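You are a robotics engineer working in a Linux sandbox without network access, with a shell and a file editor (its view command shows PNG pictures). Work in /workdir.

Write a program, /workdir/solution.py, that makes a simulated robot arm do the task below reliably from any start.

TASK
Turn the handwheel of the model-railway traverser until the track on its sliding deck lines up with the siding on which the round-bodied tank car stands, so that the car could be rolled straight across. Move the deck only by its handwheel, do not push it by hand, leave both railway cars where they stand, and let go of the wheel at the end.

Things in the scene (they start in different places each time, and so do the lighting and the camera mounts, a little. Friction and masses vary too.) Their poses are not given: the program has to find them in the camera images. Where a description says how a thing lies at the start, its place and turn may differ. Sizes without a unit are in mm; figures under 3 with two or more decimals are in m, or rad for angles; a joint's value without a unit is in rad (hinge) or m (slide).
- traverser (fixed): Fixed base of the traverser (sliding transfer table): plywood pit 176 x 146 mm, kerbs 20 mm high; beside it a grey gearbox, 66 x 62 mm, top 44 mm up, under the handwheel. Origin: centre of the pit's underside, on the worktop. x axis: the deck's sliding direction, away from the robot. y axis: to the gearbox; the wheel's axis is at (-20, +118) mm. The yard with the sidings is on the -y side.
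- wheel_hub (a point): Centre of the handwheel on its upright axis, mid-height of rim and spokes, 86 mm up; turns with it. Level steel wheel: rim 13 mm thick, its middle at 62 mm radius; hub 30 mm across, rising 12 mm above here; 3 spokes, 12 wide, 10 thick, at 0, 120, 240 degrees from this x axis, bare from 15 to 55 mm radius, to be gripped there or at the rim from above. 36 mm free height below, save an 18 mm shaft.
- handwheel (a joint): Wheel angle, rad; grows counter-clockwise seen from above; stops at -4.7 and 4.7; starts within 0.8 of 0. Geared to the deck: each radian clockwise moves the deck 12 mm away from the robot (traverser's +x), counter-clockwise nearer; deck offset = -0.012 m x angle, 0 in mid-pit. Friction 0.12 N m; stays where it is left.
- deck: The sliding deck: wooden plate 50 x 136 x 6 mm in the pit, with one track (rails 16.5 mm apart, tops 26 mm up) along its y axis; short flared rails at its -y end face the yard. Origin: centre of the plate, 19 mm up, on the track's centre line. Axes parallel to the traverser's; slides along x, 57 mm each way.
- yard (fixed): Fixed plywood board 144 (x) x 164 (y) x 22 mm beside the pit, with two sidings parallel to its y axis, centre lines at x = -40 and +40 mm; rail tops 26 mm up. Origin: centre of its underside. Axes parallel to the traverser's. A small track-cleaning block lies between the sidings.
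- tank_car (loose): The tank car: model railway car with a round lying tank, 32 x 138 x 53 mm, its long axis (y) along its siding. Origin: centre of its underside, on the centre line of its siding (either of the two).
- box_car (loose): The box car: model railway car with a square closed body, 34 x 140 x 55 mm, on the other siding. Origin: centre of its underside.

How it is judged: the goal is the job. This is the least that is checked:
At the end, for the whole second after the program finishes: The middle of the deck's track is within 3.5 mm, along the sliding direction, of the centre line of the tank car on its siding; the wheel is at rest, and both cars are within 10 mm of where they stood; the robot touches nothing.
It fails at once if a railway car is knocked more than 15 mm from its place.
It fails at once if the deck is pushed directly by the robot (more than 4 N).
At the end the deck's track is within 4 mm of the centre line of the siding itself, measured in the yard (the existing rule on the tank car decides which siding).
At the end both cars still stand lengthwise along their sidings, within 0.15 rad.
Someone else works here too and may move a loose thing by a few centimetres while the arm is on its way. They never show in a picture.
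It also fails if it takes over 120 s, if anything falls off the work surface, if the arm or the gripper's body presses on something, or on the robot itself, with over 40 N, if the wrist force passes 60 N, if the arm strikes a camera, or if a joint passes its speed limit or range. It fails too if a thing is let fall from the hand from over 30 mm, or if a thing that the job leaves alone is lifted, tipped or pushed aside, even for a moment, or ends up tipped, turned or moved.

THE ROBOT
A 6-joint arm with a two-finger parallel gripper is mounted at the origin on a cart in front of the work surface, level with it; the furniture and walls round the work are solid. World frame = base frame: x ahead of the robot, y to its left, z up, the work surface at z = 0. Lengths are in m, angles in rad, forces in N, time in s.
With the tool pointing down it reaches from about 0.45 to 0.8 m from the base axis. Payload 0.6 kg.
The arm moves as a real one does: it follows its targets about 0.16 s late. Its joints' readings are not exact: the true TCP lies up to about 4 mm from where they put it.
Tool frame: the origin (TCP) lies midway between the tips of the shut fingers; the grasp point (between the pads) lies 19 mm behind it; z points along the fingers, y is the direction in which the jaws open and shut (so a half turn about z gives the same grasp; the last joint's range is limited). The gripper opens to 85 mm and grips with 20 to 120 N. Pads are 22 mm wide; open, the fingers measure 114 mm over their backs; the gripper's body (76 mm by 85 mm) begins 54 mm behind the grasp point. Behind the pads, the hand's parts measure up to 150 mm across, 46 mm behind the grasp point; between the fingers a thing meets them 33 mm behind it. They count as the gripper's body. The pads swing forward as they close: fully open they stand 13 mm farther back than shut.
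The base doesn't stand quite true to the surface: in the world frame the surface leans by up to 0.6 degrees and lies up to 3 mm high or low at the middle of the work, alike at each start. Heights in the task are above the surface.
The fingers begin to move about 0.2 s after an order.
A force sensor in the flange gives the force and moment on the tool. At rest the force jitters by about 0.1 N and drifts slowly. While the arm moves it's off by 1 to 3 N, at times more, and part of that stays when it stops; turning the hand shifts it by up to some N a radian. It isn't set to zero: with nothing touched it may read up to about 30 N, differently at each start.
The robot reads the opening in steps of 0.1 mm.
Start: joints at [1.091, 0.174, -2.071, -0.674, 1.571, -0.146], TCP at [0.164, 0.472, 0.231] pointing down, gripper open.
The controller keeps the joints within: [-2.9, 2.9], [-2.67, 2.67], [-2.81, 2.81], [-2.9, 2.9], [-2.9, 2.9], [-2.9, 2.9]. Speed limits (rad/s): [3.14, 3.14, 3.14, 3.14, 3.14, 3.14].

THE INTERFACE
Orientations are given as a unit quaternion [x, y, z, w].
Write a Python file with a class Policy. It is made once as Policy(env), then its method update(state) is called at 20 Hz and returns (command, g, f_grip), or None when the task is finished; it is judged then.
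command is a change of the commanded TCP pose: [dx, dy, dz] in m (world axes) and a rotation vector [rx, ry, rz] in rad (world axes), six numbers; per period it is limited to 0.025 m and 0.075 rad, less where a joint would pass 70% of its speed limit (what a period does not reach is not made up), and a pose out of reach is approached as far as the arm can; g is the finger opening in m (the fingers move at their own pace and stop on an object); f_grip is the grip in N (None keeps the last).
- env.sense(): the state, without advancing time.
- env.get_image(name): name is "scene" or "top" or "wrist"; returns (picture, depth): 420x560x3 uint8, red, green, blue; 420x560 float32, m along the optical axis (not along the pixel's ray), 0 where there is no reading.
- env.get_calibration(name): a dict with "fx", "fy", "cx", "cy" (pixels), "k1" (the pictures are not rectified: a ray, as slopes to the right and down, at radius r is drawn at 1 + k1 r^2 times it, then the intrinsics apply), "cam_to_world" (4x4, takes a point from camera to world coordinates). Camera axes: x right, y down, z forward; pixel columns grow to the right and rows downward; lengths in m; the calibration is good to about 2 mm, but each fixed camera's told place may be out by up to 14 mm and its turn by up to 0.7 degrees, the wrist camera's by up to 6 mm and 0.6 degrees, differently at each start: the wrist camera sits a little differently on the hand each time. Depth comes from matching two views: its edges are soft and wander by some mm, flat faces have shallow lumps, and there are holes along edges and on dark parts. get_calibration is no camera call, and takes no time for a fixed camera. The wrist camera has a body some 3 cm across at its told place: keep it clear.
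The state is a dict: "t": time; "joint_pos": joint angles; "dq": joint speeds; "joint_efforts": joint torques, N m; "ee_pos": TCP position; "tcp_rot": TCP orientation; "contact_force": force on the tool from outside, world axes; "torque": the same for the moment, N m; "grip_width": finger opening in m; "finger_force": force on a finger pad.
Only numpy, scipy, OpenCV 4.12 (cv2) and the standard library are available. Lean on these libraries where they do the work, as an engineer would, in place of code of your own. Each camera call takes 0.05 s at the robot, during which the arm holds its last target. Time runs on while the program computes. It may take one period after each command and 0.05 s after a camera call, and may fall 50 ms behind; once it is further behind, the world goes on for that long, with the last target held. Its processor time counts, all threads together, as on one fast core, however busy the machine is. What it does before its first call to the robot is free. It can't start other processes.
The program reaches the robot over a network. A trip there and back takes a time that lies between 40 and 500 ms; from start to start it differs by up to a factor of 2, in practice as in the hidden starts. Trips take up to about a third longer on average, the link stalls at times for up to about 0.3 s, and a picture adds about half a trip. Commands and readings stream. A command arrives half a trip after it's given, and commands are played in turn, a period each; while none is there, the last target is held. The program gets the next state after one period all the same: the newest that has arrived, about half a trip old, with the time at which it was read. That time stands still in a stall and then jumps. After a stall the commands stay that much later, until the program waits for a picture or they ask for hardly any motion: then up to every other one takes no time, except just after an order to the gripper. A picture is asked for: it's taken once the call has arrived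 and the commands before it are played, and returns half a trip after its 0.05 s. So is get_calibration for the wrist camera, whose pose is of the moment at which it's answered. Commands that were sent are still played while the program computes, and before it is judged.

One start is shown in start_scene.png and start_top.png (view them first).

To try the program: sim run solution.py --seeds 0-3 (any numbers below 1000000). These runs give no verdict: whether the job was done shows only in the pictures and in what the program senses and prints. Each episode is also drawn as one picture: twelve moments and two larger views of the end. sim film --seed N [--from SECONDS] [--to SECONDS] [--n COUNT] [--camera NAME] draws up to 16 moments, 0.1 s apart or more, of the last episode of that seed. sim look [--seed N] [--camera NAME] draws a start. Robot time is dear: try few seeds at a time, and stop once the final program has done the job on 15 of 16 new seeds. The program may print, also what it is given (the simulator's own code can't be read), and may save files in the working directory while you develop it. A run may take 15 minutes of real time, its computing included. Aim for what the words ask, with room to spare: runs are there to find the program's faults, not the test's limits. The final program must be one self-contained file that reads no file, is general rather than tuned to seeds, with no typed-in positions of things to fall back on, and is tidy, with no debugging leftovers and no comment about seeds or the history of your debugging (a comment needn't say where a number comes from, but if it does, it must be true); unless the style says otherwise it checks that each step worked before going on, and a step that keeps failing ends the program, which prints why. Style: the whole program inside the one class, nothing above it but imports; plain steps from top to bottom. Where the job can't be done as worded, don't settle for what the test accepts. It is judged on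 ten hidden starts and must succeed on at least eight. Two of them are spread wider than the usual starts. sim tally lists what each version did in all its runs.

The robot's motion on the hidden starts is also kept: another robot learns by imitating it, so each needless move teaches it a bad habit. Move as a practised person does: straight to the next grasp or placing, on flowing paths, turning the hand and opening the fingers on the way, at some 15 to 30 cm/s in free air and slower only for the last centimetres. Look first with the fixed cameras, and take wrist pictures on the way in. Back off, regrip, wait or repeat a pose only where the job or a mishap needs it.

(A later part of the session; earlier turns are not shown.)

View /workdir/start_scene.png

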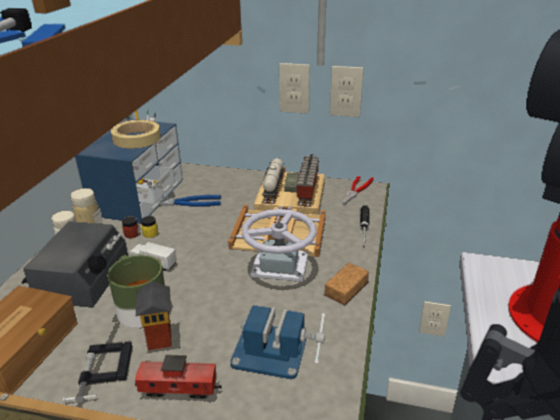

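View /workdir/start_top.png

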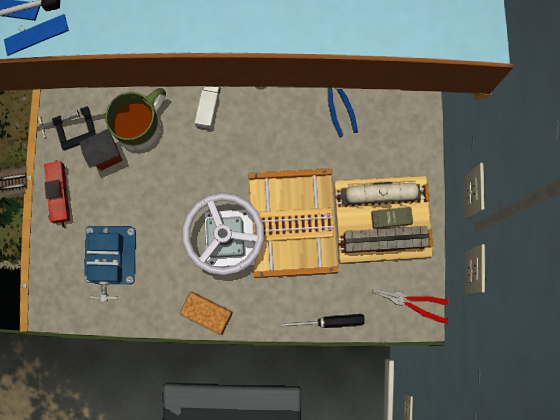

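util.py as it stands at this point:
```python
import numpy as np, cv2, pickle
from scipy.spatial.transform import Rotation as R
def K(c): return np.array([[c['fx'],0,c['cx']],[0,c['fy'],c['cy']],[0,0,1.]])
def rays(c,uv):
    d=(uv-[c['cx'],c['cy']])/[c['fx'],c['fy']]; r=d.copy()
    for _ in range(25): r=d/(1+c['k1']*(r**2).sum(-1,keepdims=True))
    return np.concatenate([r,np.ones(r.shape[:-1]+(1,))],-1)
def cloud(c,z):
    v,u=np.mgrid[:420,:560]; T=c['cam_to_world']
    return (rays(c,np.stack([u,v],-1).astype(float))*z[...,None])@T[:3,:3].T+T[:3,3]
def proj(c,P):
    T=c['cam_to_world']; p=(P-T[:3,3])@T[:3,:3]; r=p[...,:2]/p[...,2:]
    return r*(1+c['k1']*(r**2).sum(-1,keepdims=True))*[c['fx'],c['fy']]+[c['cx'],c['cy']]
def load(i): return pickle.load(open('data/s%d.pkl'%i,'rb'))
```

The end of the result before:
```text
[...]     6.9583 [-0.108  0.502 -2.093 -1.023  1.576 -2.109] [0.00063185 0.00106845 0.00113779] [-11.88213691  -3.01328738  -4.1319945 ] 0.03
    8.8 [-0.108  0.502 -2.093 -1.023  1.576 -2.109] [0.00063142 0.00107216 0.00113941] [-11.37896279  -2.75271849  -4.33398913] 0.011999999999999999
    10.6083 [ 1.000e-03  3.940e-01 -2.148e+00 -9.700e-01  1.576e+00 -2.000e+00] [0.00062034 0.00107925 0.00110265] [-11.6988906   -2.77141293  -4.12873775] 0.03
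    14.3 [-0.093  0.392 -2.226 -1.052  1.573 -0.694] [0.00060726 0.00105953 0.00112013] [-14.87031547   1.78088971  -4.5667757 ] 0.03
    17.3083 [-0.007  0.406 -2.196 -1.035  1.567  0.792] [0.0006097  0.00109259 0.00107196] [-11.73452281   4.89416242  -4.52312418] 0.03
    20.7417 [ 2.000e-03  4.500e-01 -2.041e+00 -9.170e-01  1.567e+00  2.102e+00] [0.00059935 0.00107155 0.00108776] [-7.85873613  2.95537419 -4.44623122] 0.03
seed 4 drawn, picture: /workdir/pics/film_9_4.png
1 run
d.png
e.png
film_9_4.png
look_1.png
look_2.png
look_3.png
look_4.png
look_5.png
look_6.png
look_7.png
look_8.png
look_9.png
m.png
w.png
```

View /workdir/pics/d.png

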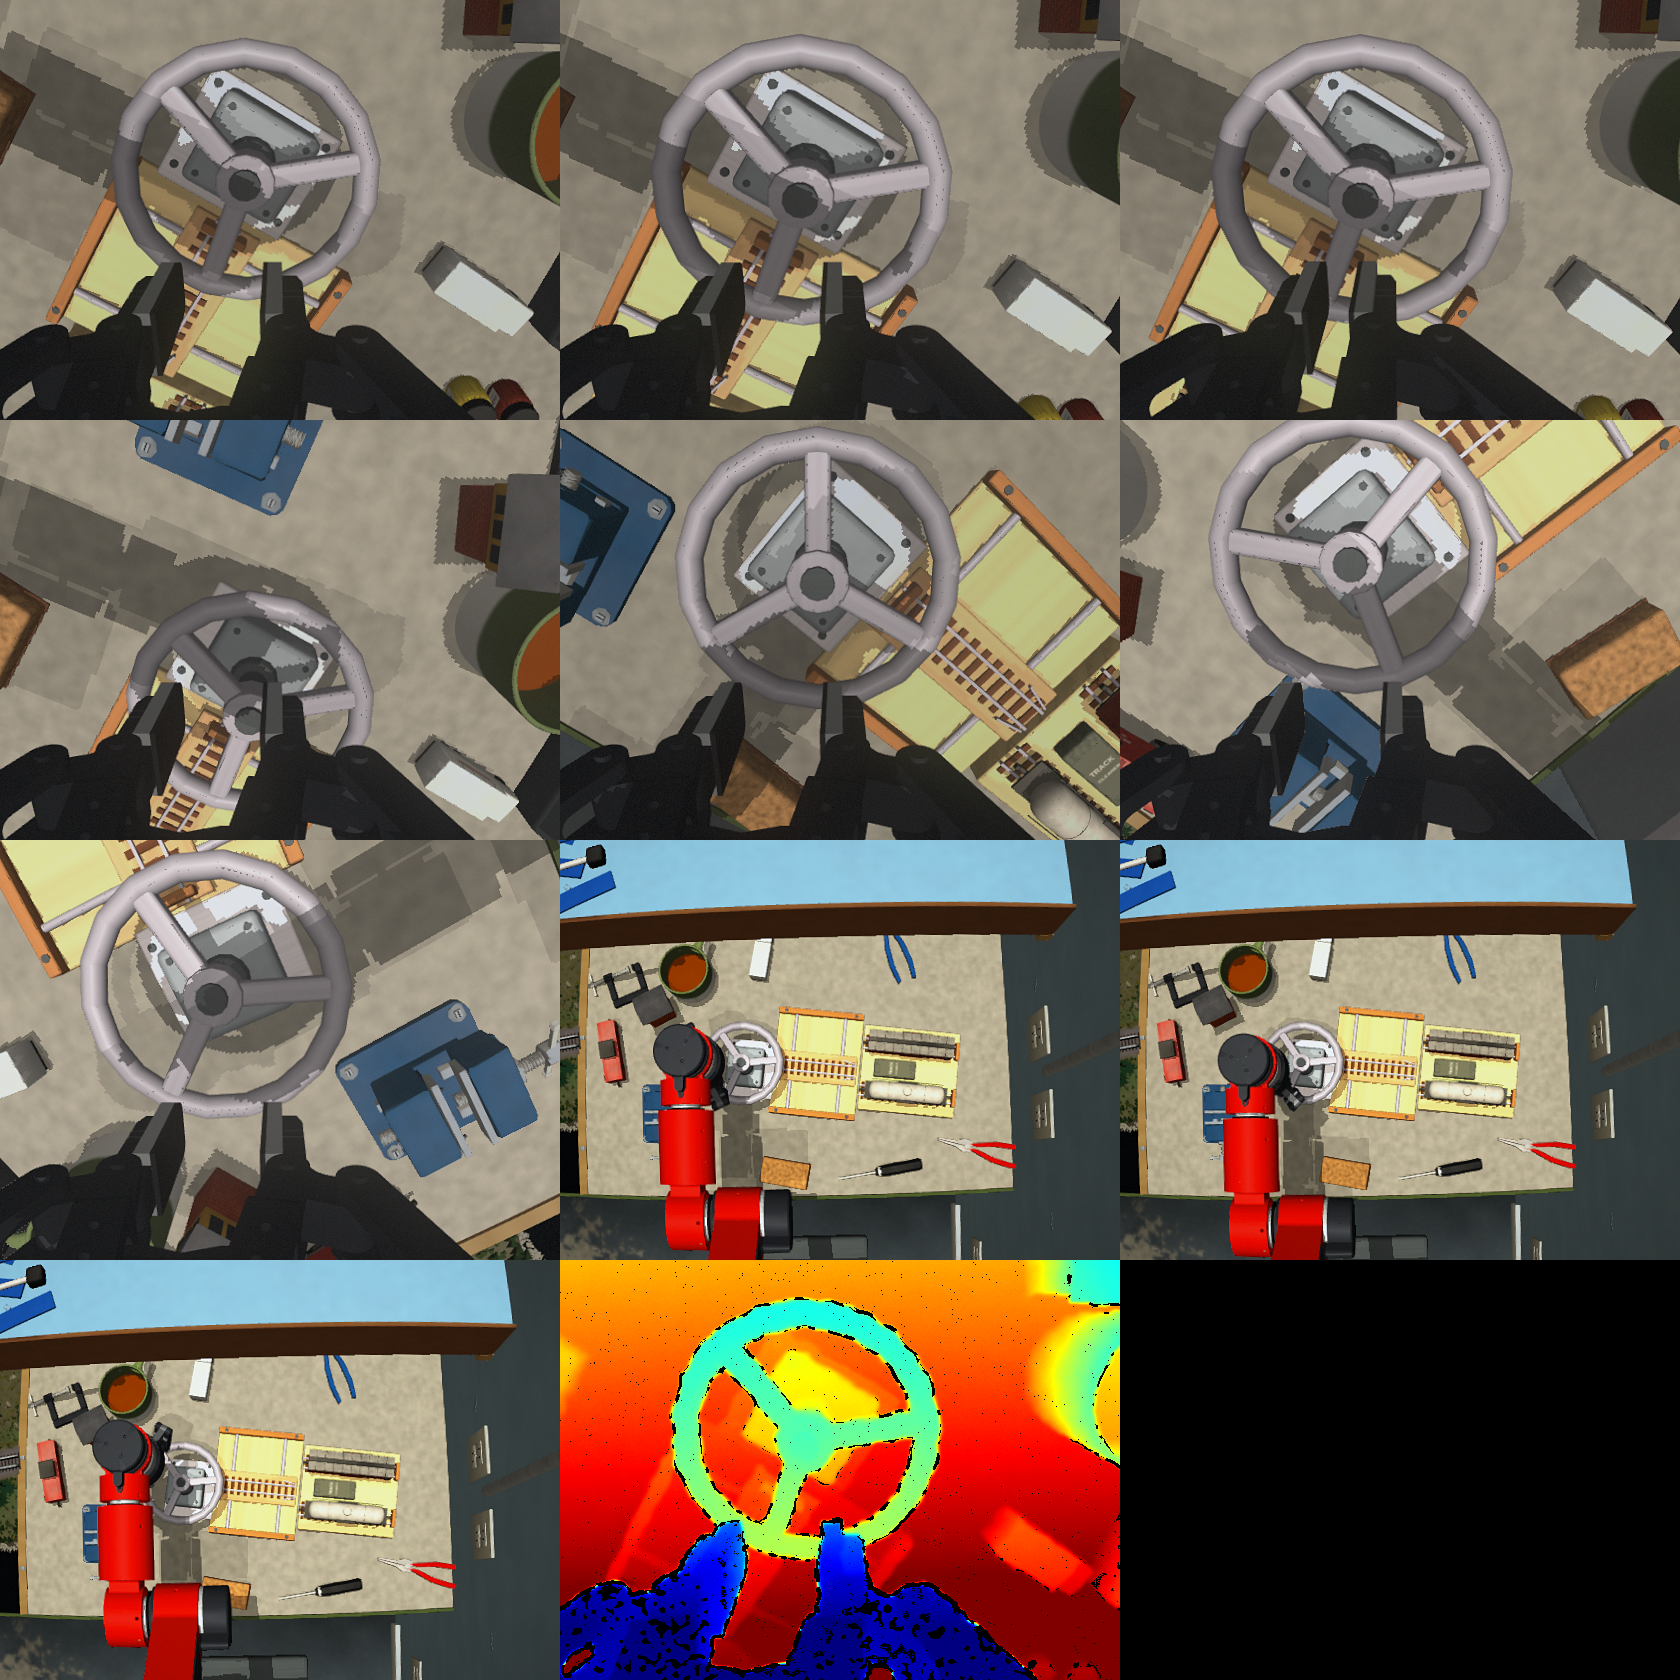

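```bash
cd /workdir; python3 -c "
from util import *
d=pickle.load(open('ex/e0.pkl','rb'))
o=[]
for i in (0,5,6):
  im,z=d['views'][i]['im']; a=np.uint8(255*(im[245:385,110:340,::-1]/255.)**.6); z=z[245:385,110:340]
  c=cv2.applyColorMap(np.uint8(np.clip((z-.11)/.08,0,1)*255),cv2.COLORMAP_JET); c[z==0]=0
  o.append(cv2.resize(np.hstack([a,c]),None,fx=4,fy=4,interpolation=cv2.INTER_NEAREST))
cv2.imwrite('pics/d.png',np.vstack(o))
cv2.imwrite('pics/e.png',cv2.resize(d['views'][4]['im'][0][:300,100:420,::-1],None,fx=4,fy=4,interpolation=cv2.INTER_CUBIC))
"
```

View /workdir/pics/d.png

View /workdir/pics/e.png

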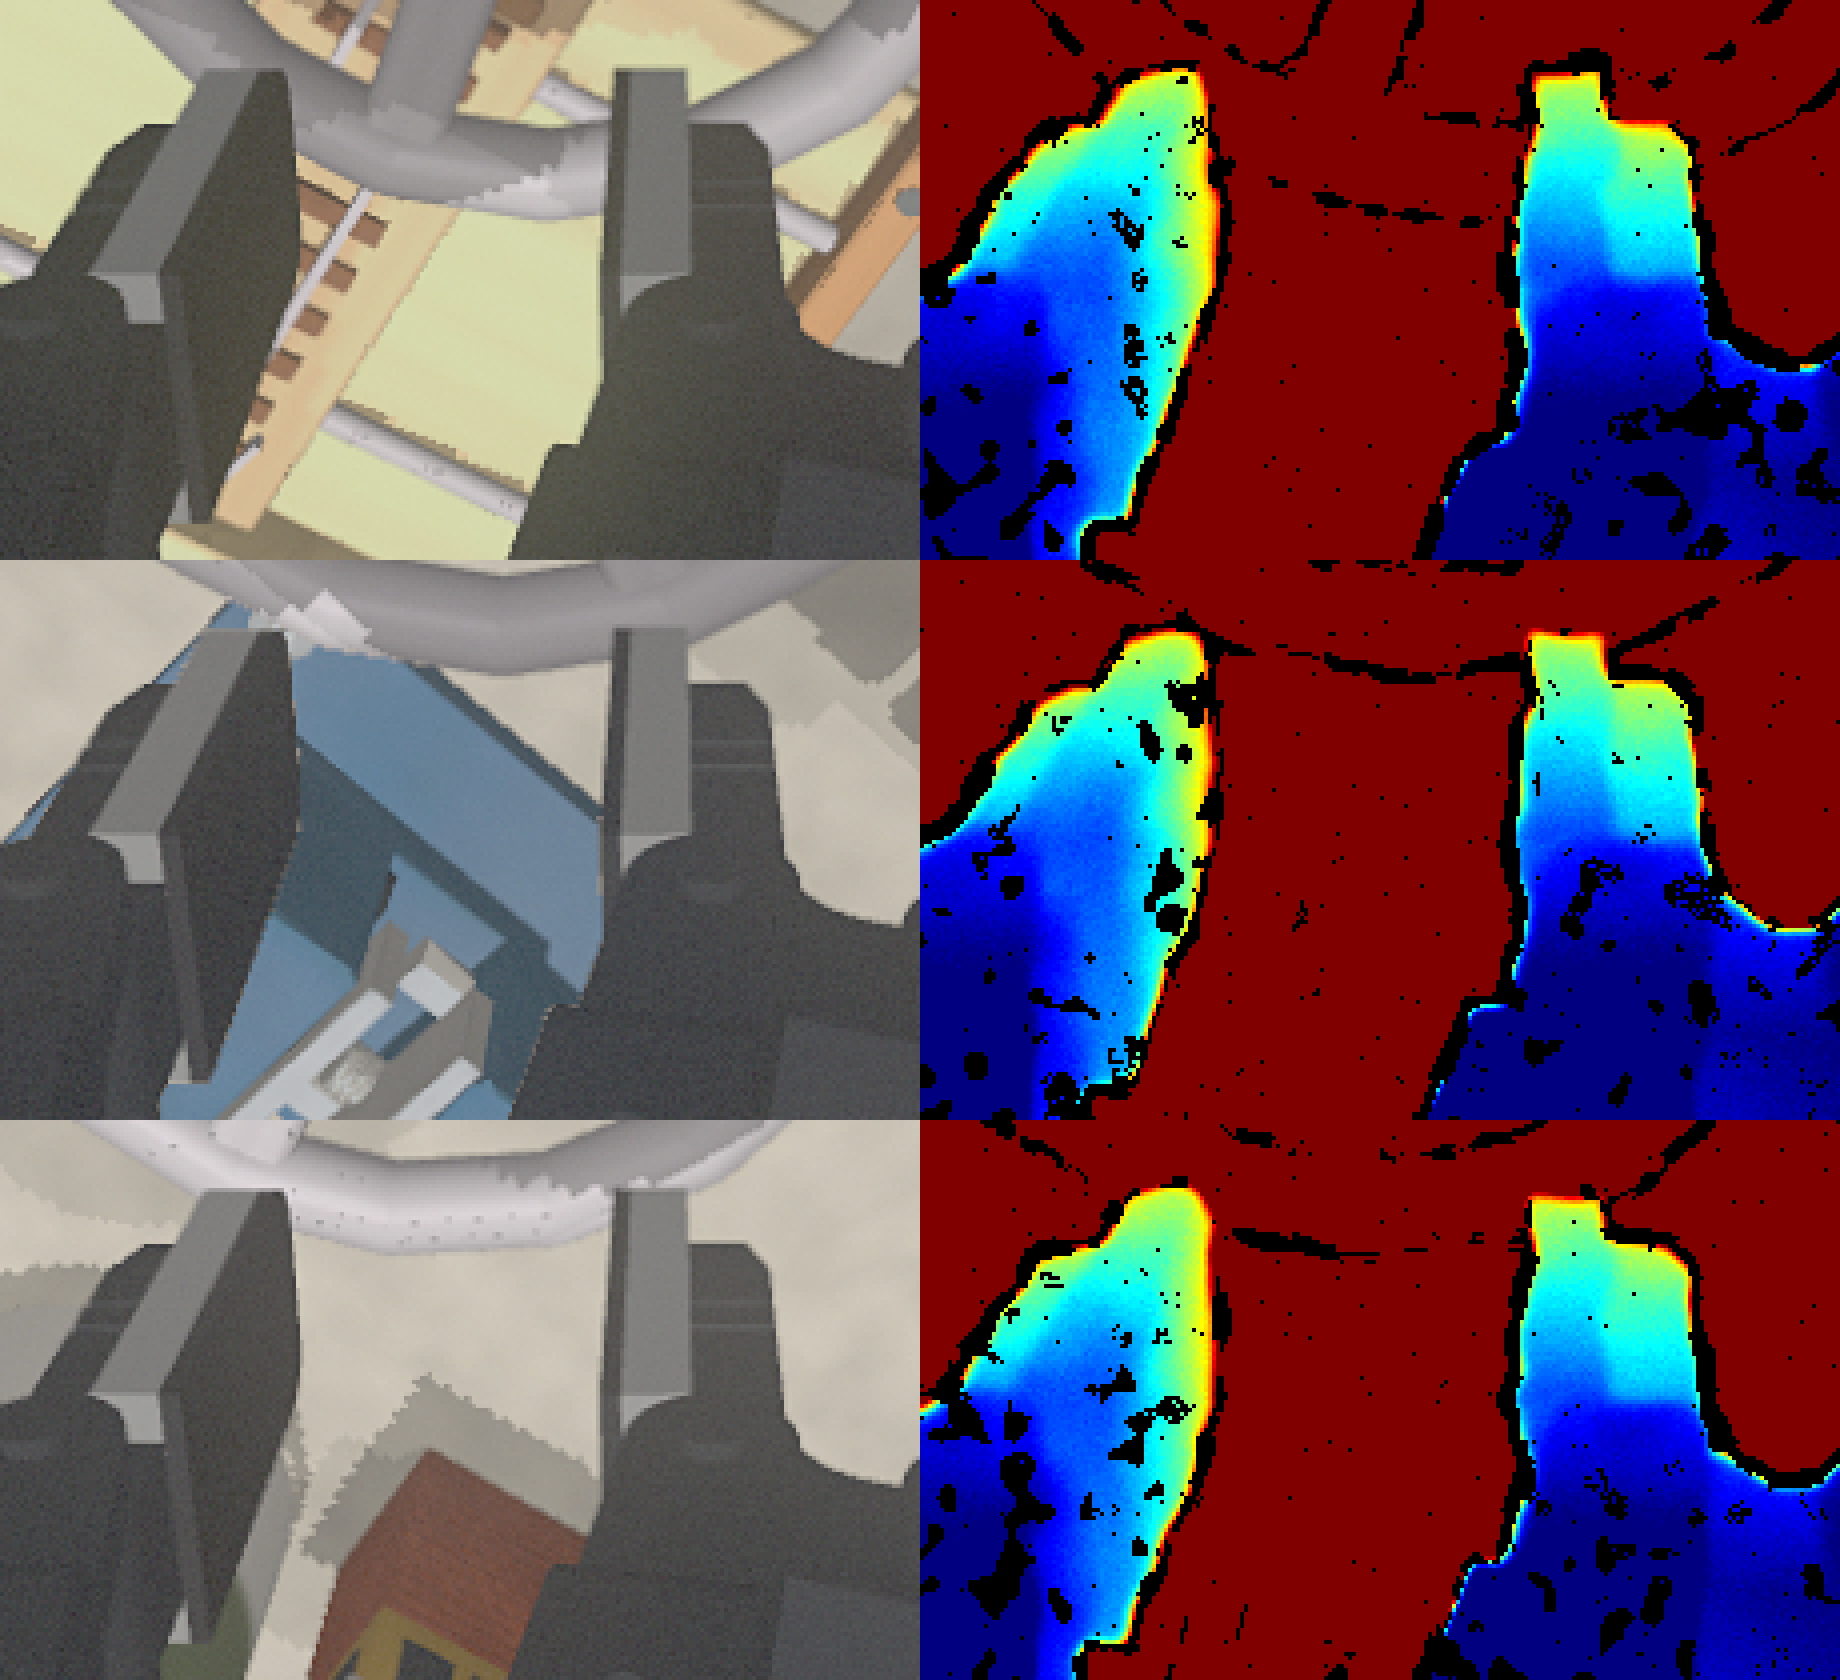

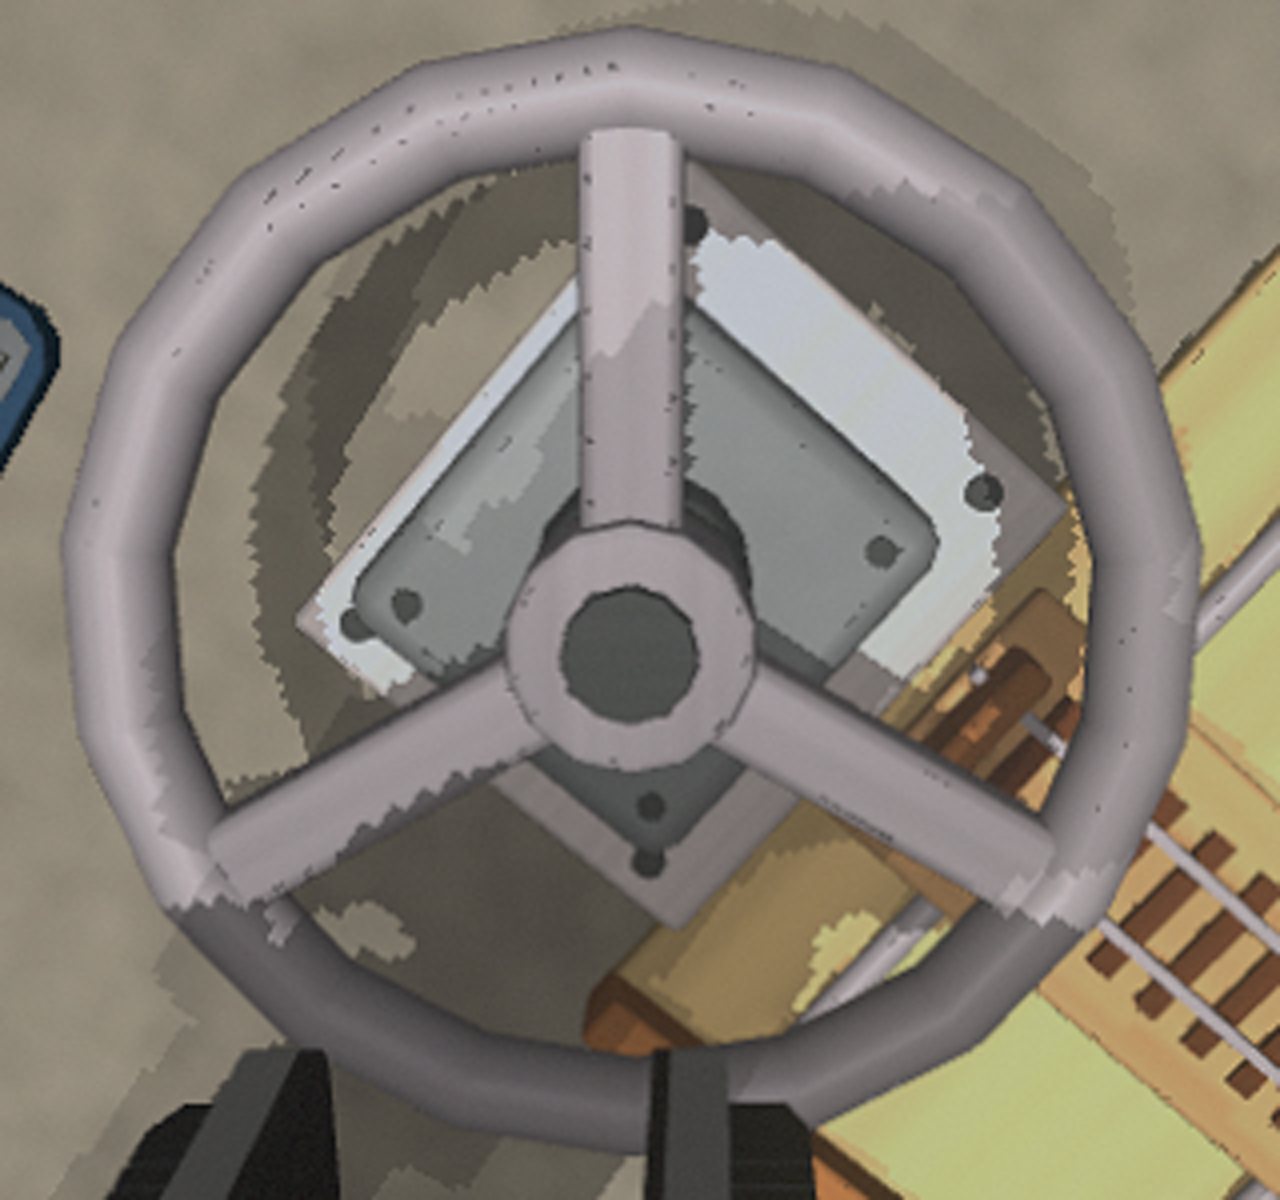

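```bash
cd /workdir; cat > t2.py <<'E'
from util import *
import time,sys
from scipy.optimize import least_squares
np.set_printoptions(precision=2,suppress=True,linewidth=150)
d=pickle.load(open('ex/e0.pkl','rb'))
def sdf(q,P):
    p=P-q[:3]; r=np.hypot(p[:,0],p[:,1]); a=(np.arctan2(p[:,1],p[:,0])-q[3]+np.pi/3)%(2*np.pi/3)-np.pi/3
    def box(u,v): return np.hypot(np.maximum(u,0),np.maximum(v,0))+np.minimum(np.maximum(u,v),0)
    rim=np.hypot(r-(q[4] if len(q)>4 else .0612),p[:,2])-.0065
    sp=np.where(r<.062,box(abs(r*np.sin(a))-.006,abs(p[:,2])-.005),1)
    return np.minimum(np.minimum(rim,sp),box(r-.015,abs(p[:,2])-.012))
def fit(P,free=False):
    P=P[(abs(P[:,2]-.09)<.02)&(np.hypot(P[:,0]-.52,P[:,1]-.044)<.095)][::4]
    q=np.r_[P.mean(0),0.]; 
    p=P-q[:3]; r=np.hypot(p[:,0],p[:,1]); m=(r>.025)&(r<.045); q[3]=np.angle(np.exp(3j*np.arctan2(p[m,1],p[m,0])).sum())/3
    if free:q=np.r_[q,.0612]
    for f in (.003,.0007): s=least_squares(sdf,q,args=(P,),loss='cauchy',f_scale=f,x_scale=[1,1,1,20,1][:len(q)]); q=s.x
    return q,np.median(abs(s.fun))
V=d['views']; Ts=[];Hs=[]
for v in V:
    im,z=v['im']; t=time.time(); P=cloud(v['cal'],z)[z>0]; q,e=fit(P); q2,_=fit(P,True); print(q*1000,e*1000,q2*1000)
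    T=np.eye(4); T[:3,:3]=R.from_quat(v['st']['tcp_rot']).as_matrix(); T[:3,3]=v['st']['ee_pos']; Ts.append(T); Hs.append((q[:3]-T[:3,3])@T[:3,:3])
    Q=P[(abs(P[:,2])<.006)]; print('   table',np.linalg.lstsq(np.c_[Q[:,:2]-q[:2],np.ones(len(Q))],Q[:,2],rcond=None)[0]*1000)
def res(x): return np.concatenate([T[:3,:3]@(h+np.r_[x[:2],0])+T[:3,3]-x[2:5] for T,h in zip(Ts,Hs)])
s=least_squares(res,np.r_[0,0,.5,0,.08]); print(s.x*1000,s.fun.reshape(-1,3)*1000)
o=[]
for k in (0,5):
  v=V[k];T=Ts[k]; z=v['im'][1]; P=(cloud(v['cal'],z)[(z>0)&(z<.2)]-T[:3,3])@T[:3,:3]*1000
  P=P[P[:,2]>-45]; row=[]
  for a,b,c in ((1,2,0),(0,2,1),(1,0,2)):
    I=np.full((600,600,3),255,np.uint8)
    for g in range(0,600,60): I[g]=200;I[:,g]=200
    I[300]=0;I[:,300]=0
    u=(P[:,a]*6+300).astype(int);w=(P[:,b]*6+300).astype(int);m=(u>=0)&(u<600)&(w>=0)&(w<600)
    I[w[m],u[m]]=cv2.applyColorMap(np.uint8(np.clip(P[m,c]*5+128,0,255))[:,None],cv2.COLORMAP_JET)[:,0]; row.append(I)
  o.append(np.hstack(row))
cv2.imwrite('pics/d.png',np.vstack(o))
E
python3 t2.py
```

View /workdir/pics/d.png

```text
[528.98  35.45  76.06 580.73] 0.6359788159333549 [529.13  35.44  76.08 583.19  61.54]
   table [-0.48  1.01 -0.27]
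[528.55  35.76  75.74 584.08] 0.6212863866824477 [528.63  35.7   75.76 586.84  61.46]
   table [ 0.02  1.6  -0.33]
[528.76  35.63  76.1  584.95] 0.6382163146233695 [528.91  35.55  76.12 589.46  61.47]
   table [-0.58  0.33 -0.27]
[529.51  36.28  76.66 598.75] 0.6282136229655106 [529.62  36.2   76.66 599.64  61.44]
   table [ 3.73  1.35 -0.48]
[527.4   36.91  75.64 581.77] 0.6806794885310012 [527.4   36.92  75.63 581.76  61.18]
   table [-5.94  0.15 -1.2 ]
[528.77  39.13  76.1  585.83] 0.6328013193919501 [528.78  39.15  76.12 585.64  61.35]
   table [ 2.67  1.35 -0.35]
[530.59  38.29  76.12 586.7 ] 0.6078683215857208 [530.65  38.3   76.15 586.16  61.47]
   table [-3.97 -3.21 -0.86]
[  1.47   0.8  529.1   37.41  76.07] [[-0.01 -0.28 -0.  ]
 [-0.44  0.03 -0.32]
 [-0.23 -0.1   0.04]
 [ 0.53  0.55  0.6 ]
 [-0.03 -0.32 -0.42]
 [ 0.12  0.11  0.04]
 [ 0.05  0.01  0.06]]
```

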